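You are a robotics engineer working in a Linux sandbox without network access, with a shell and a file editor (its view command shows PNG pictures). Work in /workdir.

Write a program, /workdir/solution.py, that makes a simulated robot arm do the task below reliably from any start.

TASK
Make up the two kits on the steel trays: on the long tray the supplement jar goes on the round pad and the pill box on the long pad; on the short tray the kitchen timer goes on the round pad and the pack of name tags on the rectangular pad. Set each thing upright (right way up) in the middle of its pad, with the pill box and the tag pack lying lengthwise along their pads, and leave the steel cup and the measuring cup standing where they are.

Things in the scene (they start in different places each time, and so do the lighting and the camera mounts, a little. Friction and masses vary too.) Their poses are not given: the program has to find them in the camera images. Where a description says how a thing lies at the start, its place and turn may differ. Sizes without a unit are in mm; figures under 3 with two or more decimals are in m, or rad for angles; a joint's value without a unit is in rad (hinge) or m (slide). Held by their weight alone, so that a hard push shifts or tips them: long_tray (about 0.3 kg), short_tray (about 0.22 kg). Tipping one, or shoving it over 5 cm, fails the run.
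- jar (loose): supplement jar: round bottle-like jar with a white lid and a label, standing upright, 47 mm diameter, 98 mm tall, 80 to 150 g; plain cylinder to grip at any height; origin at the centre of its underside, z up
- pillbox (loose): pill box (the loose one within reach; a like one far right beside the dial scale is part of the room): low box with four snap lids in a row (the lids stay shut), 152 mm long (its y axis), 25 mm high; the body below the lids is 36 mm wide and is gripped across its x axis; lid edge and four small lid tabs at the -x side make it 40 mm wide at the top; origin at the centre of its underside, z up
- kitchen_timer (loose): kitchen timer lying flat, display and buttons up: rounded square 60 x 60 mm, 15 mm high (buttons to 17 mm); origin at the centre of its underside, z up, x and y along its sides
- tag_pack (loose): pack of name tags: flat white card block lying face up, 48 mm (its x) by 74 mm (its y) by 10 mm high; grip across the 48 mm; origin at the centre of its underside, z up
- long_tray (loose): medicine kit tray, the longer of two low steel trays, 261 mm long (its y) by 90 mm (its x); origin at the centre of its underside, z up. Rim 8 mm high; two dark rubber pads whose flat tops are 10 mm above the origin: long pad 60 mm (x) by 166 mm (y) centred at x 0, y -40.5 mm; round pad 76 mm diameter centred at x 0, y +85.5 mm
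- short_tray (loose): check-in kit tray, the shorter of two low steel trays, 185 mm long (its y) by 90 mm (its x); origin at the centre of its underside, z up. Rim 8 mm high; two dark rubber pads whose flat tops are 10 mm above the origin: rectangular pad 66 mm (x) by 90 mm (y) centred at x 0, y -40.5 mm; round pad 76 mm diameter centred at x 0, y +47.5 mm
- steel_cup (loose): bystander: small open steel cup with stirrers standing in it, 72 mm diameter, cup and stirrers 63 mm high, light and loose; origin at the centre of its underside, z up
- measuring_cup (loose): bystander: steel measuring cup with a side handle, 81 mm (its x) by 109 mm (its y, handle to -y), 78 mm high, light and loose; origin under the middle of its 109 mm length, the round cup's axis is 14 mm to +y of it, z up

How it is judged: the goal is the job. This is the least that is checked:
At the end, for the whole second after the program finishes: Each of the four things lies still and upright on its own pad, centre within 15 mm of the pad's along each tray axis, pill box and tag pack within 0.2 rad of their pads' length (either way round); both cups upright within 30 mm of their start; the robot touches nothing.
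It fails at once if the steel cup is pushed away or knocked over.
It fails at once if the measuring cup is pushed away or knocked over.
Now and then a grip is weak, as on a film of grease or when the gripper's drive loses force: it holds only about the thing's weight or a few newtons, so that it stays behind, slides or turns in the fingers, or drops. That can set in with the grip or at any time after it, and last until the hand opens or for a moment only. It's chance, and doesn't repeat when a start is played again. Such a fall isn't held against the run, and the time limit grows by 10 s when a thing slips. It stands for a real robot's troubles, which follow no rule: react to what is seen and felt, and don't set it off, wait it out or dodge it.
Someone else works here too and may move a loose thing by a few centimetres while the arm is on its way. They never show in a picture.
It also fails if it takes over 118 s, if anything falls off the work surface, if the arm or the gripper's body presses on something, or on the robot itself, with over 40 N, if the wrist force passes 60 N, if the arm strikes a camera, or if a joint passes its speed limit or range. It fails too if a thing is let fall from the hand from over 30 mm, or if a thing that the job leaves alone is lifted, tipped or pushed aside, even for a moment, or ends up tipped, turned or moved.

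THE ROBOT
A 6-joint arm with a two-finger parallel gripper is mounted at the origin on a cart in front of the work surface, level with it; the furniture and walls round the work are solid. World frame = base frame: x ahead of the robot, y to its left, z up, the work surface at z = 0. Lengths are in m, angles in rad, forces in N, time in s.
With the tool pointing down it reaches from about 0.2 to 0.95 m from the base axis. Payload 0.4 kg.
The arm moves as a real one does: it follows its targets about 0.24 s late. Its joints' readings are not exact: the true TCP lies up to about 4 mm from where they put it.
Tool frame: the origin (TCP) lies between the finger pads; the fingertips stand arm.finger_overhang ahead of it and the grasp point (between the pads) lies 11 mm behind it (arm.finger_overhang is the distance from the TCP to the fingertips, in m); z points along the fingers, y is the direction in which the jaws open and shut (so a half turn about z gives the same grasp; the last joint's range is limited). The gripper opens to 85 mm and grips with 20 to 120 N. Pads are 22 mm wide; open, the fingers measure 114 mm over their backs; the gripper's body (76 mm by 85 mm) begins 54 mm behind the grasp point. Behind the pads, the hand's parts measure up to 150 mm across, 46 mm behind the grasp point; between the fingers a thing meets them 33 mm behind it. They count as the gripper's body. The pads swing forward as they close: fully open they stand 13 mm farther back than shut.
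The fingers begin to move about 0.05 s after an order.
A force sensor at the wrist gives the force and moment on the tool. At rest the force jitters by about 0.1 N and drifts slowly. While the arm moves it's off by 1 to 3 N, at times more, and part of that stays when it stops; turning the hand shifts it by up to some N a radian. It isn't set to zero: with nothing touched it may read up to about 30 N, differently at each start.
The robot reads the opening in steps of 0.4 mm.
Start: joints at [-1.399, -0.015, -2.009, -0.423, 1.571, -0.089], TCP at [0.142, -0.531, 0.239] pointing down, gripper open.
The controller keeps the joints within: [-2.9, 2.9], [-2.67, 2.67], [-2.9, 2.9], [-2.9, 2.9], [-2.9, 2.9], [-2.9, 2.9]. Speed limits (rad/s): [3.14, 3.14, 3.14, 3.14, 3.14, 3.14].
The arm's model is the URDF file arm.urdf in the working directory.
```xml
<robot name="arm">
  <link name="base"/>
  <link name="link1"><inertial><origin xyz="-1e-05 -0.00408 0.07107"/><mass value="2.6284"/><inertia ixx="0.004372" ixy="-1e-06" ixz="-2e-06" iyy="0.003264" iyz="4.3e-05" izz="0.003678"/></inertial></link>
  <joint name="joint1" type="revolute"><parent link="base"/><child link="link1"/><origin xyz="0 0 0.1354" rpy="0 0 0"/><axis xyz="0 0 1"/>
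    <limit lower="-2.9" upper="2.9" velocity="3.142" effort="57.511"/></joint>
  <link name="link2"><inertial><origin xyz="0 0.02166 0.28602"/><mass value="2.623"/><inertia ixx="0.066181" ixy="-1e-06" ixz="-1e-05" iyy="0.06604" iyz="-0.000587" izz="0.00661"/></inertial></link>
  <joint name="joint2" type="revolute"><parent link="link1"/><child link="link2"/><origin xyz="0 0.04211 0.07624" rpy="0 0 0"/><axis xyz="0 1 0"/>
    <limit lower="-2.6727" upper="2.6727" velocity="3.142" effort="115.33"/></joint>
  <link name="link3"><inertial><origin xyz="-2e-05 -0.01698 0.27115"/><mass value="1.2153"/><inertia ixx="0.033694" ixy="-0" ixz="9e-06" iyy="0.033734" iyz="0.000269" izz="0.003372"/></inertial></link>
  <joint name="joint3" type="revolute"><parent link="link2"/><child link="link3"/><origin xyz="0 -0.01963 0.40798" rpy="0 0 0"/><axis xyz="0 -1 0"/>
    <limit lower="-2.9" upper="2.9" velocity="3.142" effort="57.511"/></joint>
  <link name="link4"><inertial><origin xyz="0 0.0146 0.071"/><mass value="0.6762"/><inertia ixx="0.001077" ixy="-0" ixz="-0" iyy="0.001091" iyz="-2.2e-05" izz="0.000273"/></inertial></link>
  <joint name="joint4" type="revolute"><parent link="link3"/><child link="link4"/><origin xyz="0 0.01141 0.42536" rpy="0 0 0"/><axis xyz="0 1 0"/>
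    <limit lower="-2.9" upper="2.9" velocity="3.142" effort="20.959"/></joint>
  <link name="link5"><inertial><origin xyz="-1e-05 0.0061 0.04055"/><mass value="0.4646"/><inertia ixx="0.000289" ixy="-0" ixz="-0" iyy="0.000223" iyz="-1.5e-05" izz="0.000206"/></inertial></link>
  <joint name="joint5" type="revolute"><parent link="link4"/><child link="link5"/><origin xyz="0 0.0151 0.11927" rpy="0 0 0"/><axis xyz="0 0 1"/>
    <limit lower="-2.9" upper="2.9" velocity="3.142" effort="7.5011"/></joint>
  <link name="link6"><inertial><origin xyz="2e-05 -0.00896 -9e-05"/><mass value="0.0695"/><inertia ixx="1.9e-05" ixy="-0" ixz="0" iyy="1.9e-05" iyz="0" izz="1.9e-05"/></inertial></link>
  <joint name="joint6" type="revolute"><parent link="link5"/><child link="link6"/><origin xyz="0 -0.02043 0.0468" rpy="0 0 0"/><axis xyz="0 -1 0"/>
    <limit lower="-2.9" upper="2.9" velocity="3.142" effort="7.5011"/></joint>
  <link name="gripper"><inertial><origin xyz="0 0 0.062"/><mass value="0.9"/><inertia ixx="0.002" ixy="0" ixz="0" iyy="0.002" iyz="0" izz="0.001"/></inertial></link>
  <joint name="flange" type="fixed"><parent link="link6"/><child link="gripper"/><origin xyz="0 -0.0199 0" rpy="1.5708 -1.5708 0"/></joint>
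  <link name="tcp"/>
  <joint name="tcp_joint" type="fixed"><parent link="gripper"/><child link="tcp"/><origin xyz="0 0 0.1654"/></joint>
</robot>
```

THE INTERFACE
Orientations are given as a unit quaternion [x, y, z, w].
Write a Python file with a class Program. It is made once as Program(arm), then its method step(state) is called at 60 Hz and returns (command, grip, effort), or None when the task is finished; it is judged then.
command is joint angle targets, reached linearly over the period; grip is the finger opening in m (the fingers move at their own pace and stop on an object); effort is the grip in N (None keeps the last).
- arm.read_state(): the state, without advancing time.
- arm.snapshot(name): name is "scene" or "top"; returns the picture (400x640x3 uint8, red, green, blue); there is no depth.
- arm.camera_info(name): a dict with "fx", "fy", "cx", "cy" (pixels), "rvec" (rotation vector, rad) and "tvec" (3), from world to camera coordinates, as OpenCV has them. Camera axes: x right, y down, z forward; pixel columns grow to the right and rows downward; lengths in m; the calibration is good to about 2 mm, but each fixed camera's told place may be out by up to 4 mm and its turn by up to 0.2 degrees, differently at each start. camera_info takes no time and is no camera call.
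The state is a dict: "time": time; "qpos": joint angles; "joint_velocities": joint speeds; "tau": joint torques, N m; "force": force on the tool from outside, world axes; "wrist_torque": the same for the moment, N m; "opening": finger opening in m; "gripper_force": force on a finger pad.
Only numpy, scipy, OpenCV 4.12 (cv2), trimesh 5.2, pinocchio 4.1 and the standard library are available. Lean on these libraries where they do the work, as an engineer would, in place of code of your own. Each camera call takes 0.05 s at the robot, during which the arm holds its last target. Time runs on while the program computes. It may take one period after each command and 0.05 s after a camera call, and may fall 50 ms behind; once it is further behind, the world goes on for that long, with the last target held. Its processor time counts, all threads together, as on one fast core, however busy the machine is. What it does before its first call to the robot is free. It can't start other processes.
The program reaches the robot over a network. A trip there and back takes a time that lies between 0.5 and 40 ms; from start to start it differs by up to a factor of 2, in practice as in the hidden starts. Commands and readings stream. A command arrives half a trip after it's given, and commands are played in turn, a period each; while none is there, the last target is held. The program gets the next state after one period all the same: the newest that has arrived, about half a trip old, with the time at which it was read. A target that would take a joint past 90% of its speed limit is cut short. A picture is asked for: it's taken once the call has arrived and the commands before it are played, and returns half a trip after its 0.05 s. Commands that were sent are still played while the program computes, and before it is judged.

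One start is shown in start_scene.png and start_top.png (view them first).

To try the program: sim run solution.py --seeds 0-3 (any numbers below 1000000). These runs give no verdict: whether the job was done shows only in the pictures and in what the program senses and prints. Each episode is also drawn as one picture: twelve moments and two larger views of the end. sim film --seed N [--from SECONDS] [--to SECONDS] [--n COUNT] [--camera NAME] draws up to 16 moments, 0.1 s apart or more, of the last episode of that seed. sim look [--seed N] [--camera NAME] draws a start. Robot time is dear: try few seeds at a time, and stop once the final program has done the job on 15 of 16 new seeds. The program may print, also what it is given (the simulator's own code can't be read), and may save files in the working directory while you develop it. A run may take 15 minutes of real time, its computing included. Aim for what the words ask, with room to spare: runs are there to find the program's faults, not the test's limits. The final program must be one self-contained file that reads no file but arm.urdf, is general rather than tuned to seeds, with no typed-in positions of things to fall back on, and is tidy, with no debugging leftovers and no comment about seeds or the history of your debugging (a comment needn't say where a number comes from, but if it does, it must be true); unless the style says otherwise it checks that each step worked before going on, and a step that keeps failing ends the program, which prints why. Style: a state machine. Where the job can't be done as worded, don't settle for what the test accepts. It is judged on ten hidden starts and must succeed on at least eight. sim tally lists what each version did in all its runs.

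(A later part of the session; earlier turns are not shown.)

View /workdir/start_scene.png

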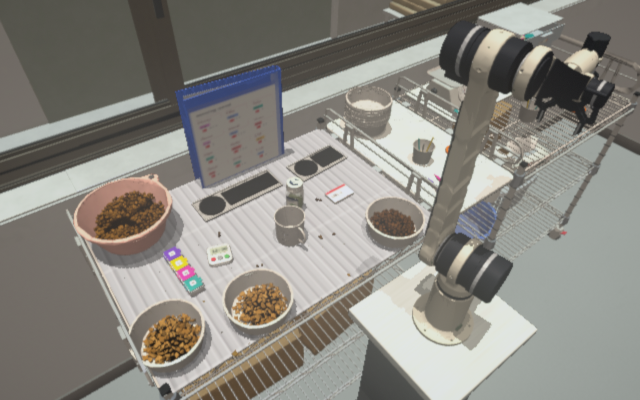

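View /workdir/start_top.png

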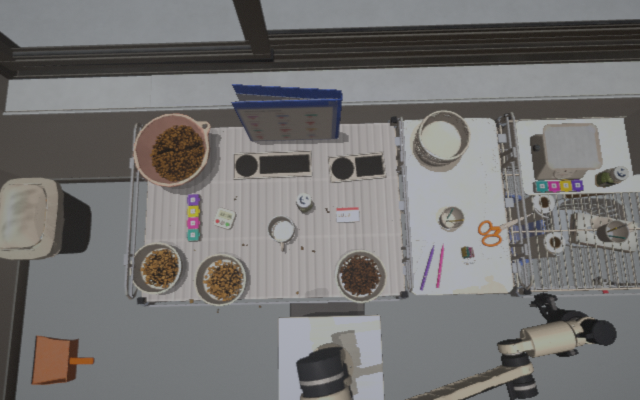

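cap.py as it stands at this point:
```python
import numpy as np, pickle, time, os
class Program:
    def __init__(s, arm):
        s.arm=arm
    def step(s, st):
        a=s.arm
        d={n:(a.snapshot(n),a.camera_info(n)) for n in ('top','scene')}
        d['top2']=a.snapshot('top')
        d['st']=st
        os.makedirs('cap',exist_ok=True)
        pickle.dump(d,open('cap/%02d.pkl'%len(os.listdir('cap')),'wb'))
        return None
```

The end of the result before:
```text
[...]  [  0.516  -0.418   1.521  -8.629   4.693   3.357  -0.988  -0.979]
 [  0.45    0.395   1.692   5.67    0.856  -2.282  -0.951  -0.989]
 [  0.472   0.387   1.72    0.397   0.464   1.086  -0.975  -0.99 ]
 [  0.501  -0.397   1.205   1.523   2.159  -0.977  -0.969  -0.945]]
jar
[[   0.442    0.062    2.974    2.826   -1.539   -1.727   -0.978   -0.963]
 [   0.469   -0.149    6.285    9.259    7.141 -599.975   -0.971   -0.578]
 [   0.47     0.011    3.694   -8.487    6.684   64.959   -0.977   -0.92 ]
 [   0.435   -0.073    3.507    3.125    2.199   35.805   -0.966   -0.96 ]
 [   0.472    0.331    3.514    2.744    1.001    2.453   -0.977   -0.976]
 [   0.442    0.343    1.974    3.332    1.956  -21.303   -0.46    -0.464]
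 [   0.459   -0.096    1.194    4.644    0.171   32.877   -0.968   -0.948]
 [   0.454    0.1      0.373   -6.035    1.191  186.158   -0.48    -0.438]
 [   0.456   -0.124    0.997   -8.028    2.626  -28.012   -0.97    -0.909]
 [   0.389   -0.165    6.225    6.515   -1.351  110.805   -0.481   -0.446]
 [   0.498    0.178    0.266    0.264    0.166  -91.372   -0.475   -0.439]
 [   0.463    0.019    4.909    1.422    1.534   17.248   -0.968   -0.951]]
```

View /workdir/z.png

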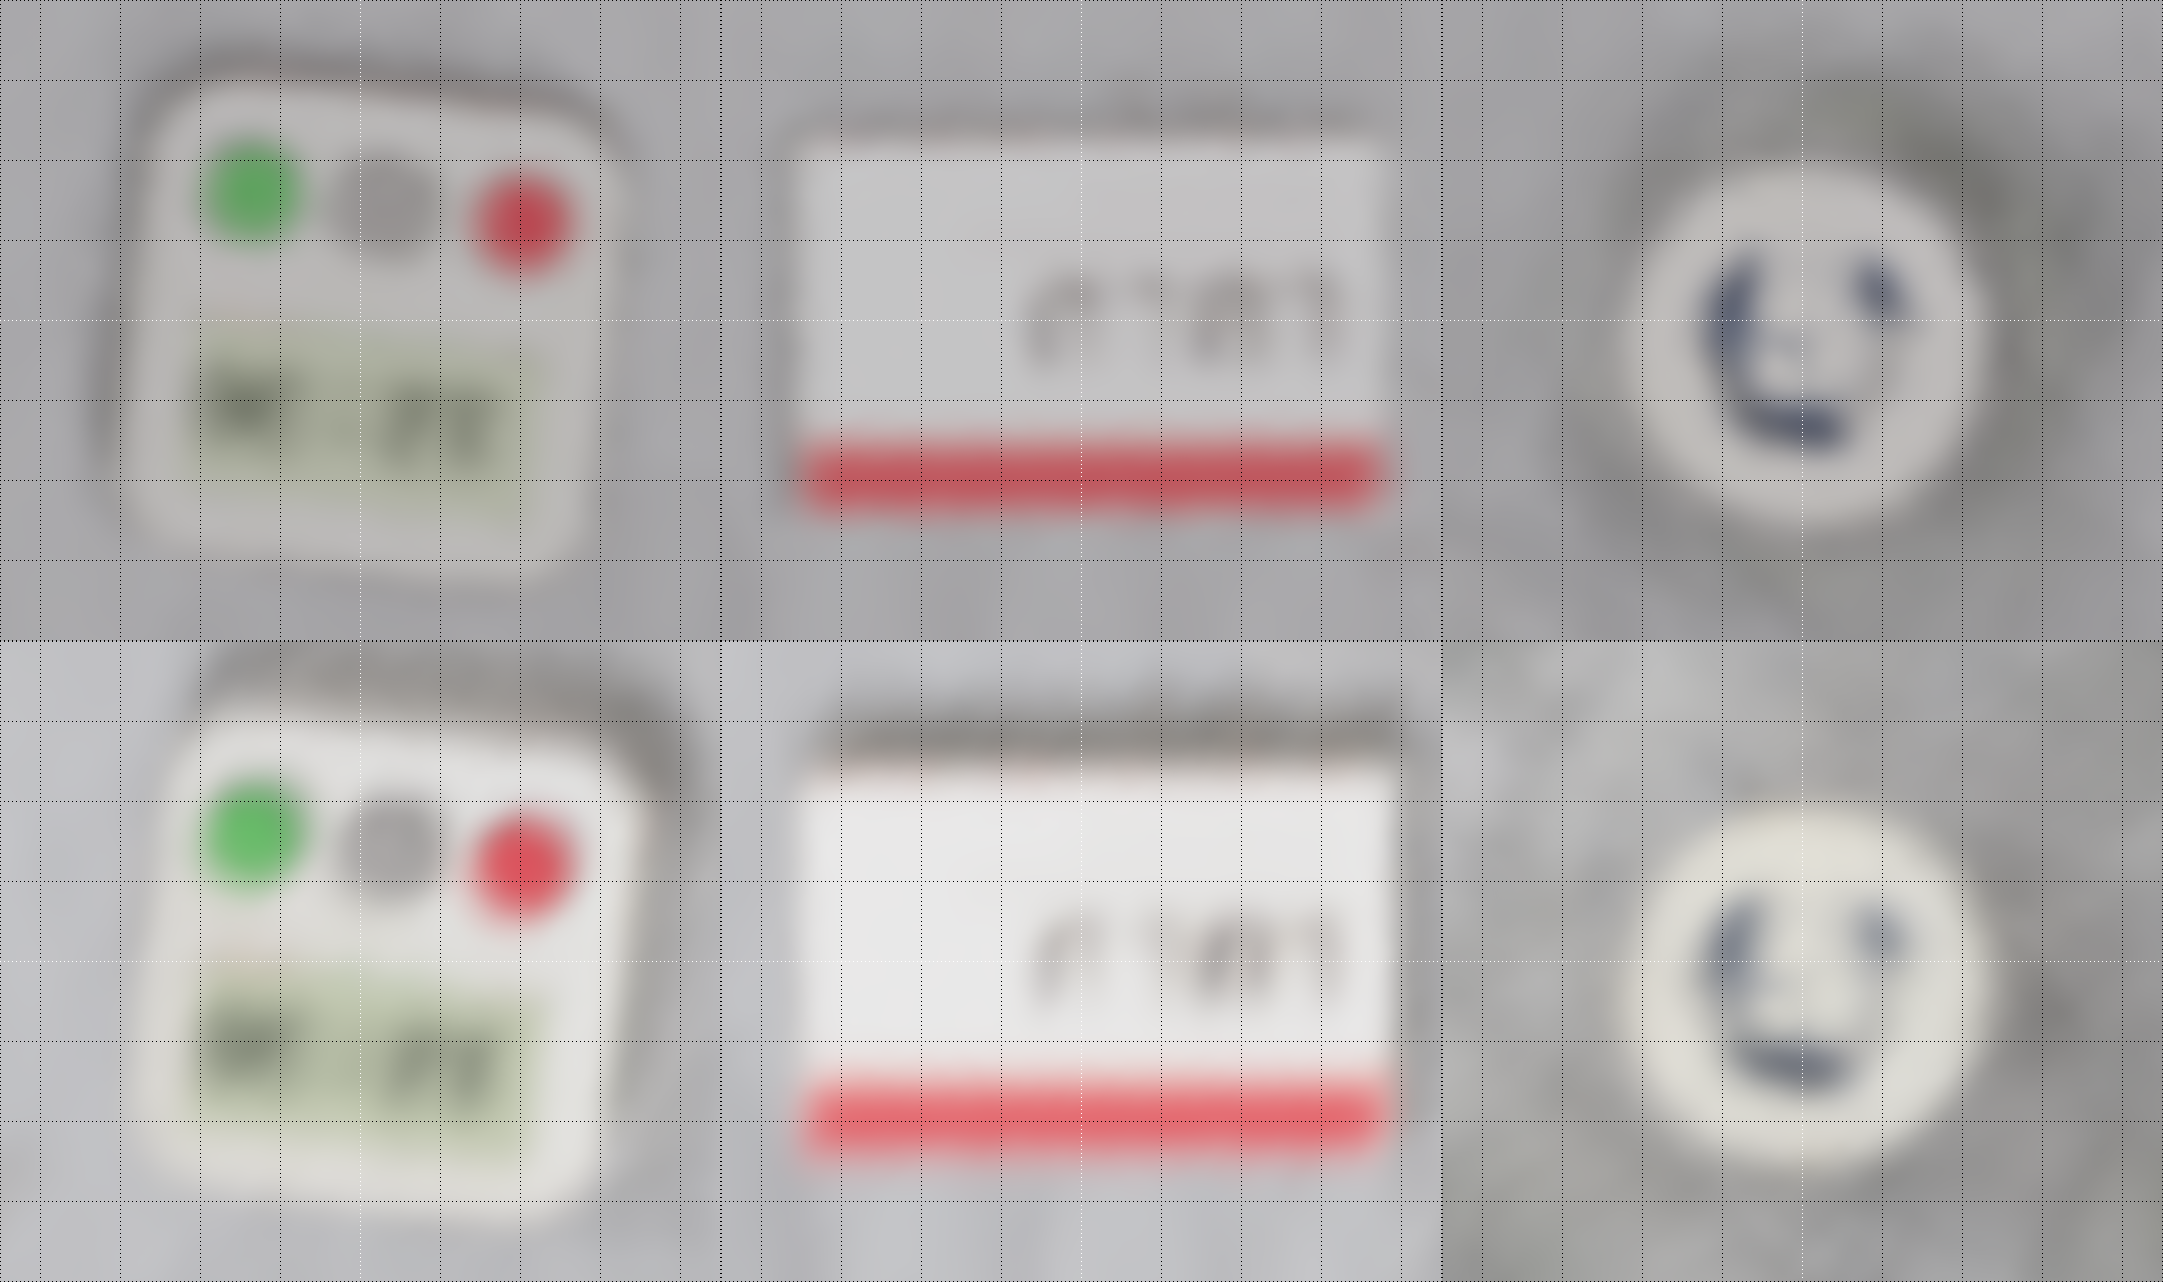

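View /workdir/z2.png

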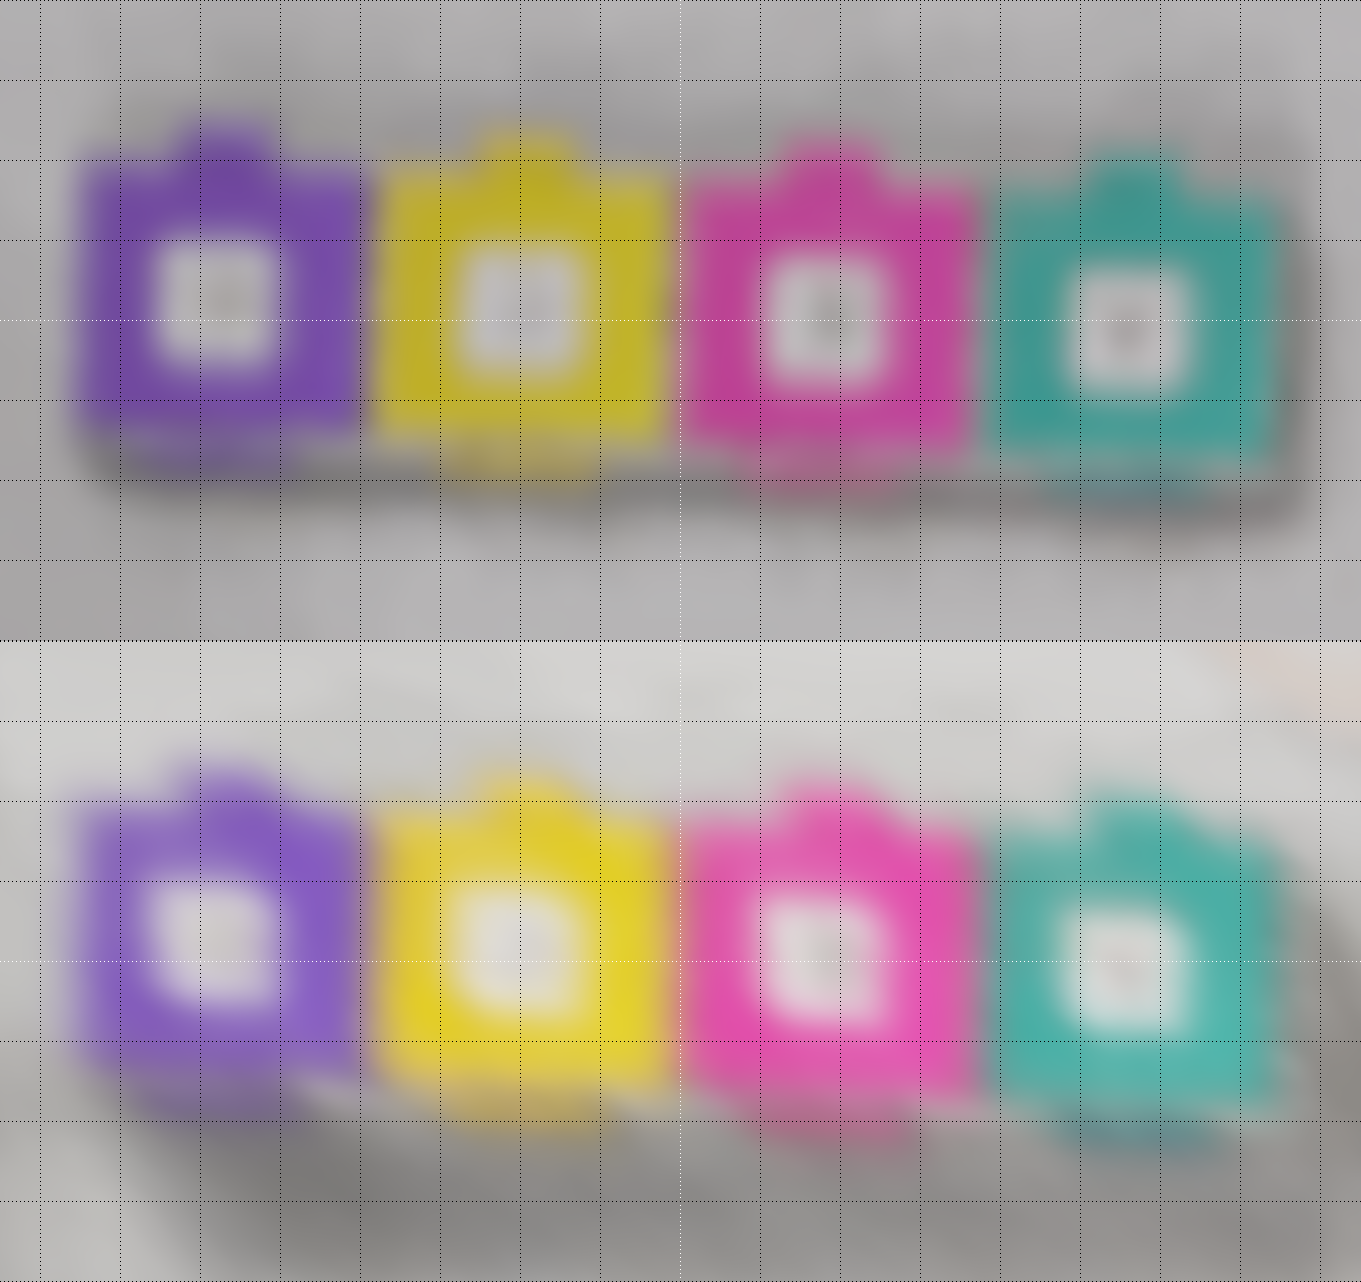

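```bash
cd /workdir; sim run cap.py --seeds 12-23 | grep -c ran
cat > v5.py <<'E'
exec(open('v4.py').read().split("d=D[1]")[0])
def w(i,u,v): return 0.85-(v-350*(i//3))*.002, 0.7-(u-675*(i%3))*.002
pos={'m':[(259,183),(876,182),(1641,178),(334,539),(1086,537),(1686,537),(255,914),(993,960),(1630,873),(217,1242),(1097,1246),(1773,1249)],
's':[(149,192),(1222,173),(1883,185),(131,525),(797,556),(1476,531),(138,907),(822,885),(1494,865),(547,1240),(1236,1232),(1477,1252)]}
rows=[]
for k,z in(('m',.078),('s',.06)):
  for n in('top','scene'):
    r=[]
    for i in range(12):
        x,y=w(i,*pos[k][i]); c=D[i]['top'][1];C=-cv2.Rodrigues(c['rvec'])[0].T@c['tvec']
        p=(C+(np.array([x,y,.01])-C)*(C[2]-z)/(C[2]-.01))[:2]
        m=ortho(*D[i][n],z,p[0]-.08,p[0]+.08,p[1]-.08,p[1]+.08,.0005)[:318,:318].copy()
        for a in np.arange(0,6.28,.4): cv2.circle(m,(int(160+np.cos(a)*(80 if k=='m' else 72)),int(160+np.sin(a)*(80 if k=='m' else 72))),1,(255,0,0))
        r.append(m)
    rows+=[np.hstack(r[:6])];rows+=[np.hstack(r[6:])]
cv2.imwrite('z.png',np.vstack([rows[i] for i in (0,2,1,3,4,6,5,7)])[...,::-1])
D2=D[12:]
o=[ortho(*d['top'],0.01,res=0.002) for d in D2]
cv2.imwrite('all2.png',np.vstack([np.hstack(o[i:i+3]) for i in range(0,12,3)])[...,::-1])
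E
python v5.py
cat > dyn.py <<'E'
import numpy as np, pinocchio as pin, pickle
class Program:
    def __init__(s,arm):
        s.arm=arm; s.m=pin.buildModelFromUrdf('arm.urdf'); s.d=s.m.createData(); s.f=s.m.getFrameId('tcp'); s.g=s.run(); s.log=[]; s.w=.085
    def fk(s,q):
        pin.framesForwardKinematics(s.m,s.d,q); return s.d.oMf[s.f].copy()
    def ik(s,p,yaw):
        c,n=np.cos(yaw),np.sin(yaw); R=np.array([[-n,c,0],[c,n,0],[0,0,-1.]]).T
        q=s.q.copy()
        for _ in range(8):
            M=s.fk(q); e=np.r_[p-M.translation,pin.log3(R@M.rotation.T)]
            q+=np.linalg.solve(pin.computeFrameJacobian(s.m,s.d,q,s.f,pin.LOCAL_WORLD_ALIGNED),e)
        return q
    def go(s,p,T,yaw=None):
        p0=s.p.copy(); y0=s.yaw; yaw=y0 if yaw is None else yaw; n=int(T*60)
        for i in range(1,n+1):
            u=i/n;u=u**3*(10-15*u+6*u*u); s.p=p0+(np.array(p)-p0)*u; s.yaw=y0+(yaw-y0)*u; s.q=s.ik(s.p,s.yaw); yield
    def wait(s,T):
        for _ in range(int(T*60)): yield
    def run(s):
        s.q=s.st['qpos'].copy(); M=s.fk(s.q); print(M); s.p=M.translation.copy(); s.yaw=np.arctan2(M.rotation[1,1],M.rotation[0,1]); print(s.yaw)
        yield from s.go([.25,-.2,.24],1.2); yield from s.wait(.5)
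        s.im=[{n:(s.arm.snapshot(n),s.arm.camera_info(n)) for n in('top','scene')}|{'q':s.st['qpos']}]
        yield from s.go([.31,.11,.2],1.5,np.round((s.yaw)/np.pi)*np.pi); yield from s.go([.31,.11,.03],1.); yield from s.wait(.7)
        for w in (.085,.07,.048,.0):
            s.w=w; yield from s.wait(.9); f0=s.st['force'][2]
            while s.st['force'][2]-f0<4 and s.p[2]>-.015:
                s.p[2]-=.015/60; s.q=s.ik(s.p,s.yaw); yield
            z=s.fk(s.st['qpos']).translation[2]; print(w,s.st['opening'],'contact',z,s.p[2],s.st['time'])
            s.p[2]=z+.001; s.q=s.ik(s.p,s.yaw); yield from s.wait(.5)
            s.im.append({n:(s.arm.snapshot(n),s.arm.camera_info(n)) for n in('top','scene')}|{'q':s.st['qpos']})
            yield from s.go([.31,.11,z+.018],.4)
        pickle.dump((s.log,s.im),open('dyn.pkl','wb'))
    def step(s,st):
        s.st=st
        try: next(s.g)
        except StopIteration: return None
        s.log.append([st['time'],*s.p,*s.fk(st['qpos']).translation,*st['force'],st['opening'],st['gripper_force'],*s.q,*st['qpos']])
        return s.q,s.w,40
E
sim run dyn.py --seeds 0
```

View /workdir/z.png

View /workdir/all2.png

```text
12
seed 0: ran (19.93 s)
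  peaks (forces smoothed over 0.04 s; joint_speed as a share of its limit): {'wrist_N': 33.93, 'joint_speed': 0.5}
  printed:
      R =
        0.257899    -0.966172 -0.000973566
       -0.966164      -0.2579   0.00391349
     -0.00403219 -6.86601e-05    -0.999992
      p =  0.141621 -0.530587   0.23861
    
    -2.8807442129149763
    0.085 0.084987 contact -0.003965454613465674 -0.007500000000000031 8.4083
    0.07 0.069825 contact 0.0013096835864351286 -0.002465454613465687 11.4167
    0.048 0.04788 contact 0.006320027549300528 0.002309683586435112 14.45
    0.0 0.0 contact 0.00898962372856063 0.005320027549300509 17.625
seed 0 drawn, picture: /workdir/pics/film_25_0.png
1 run
```

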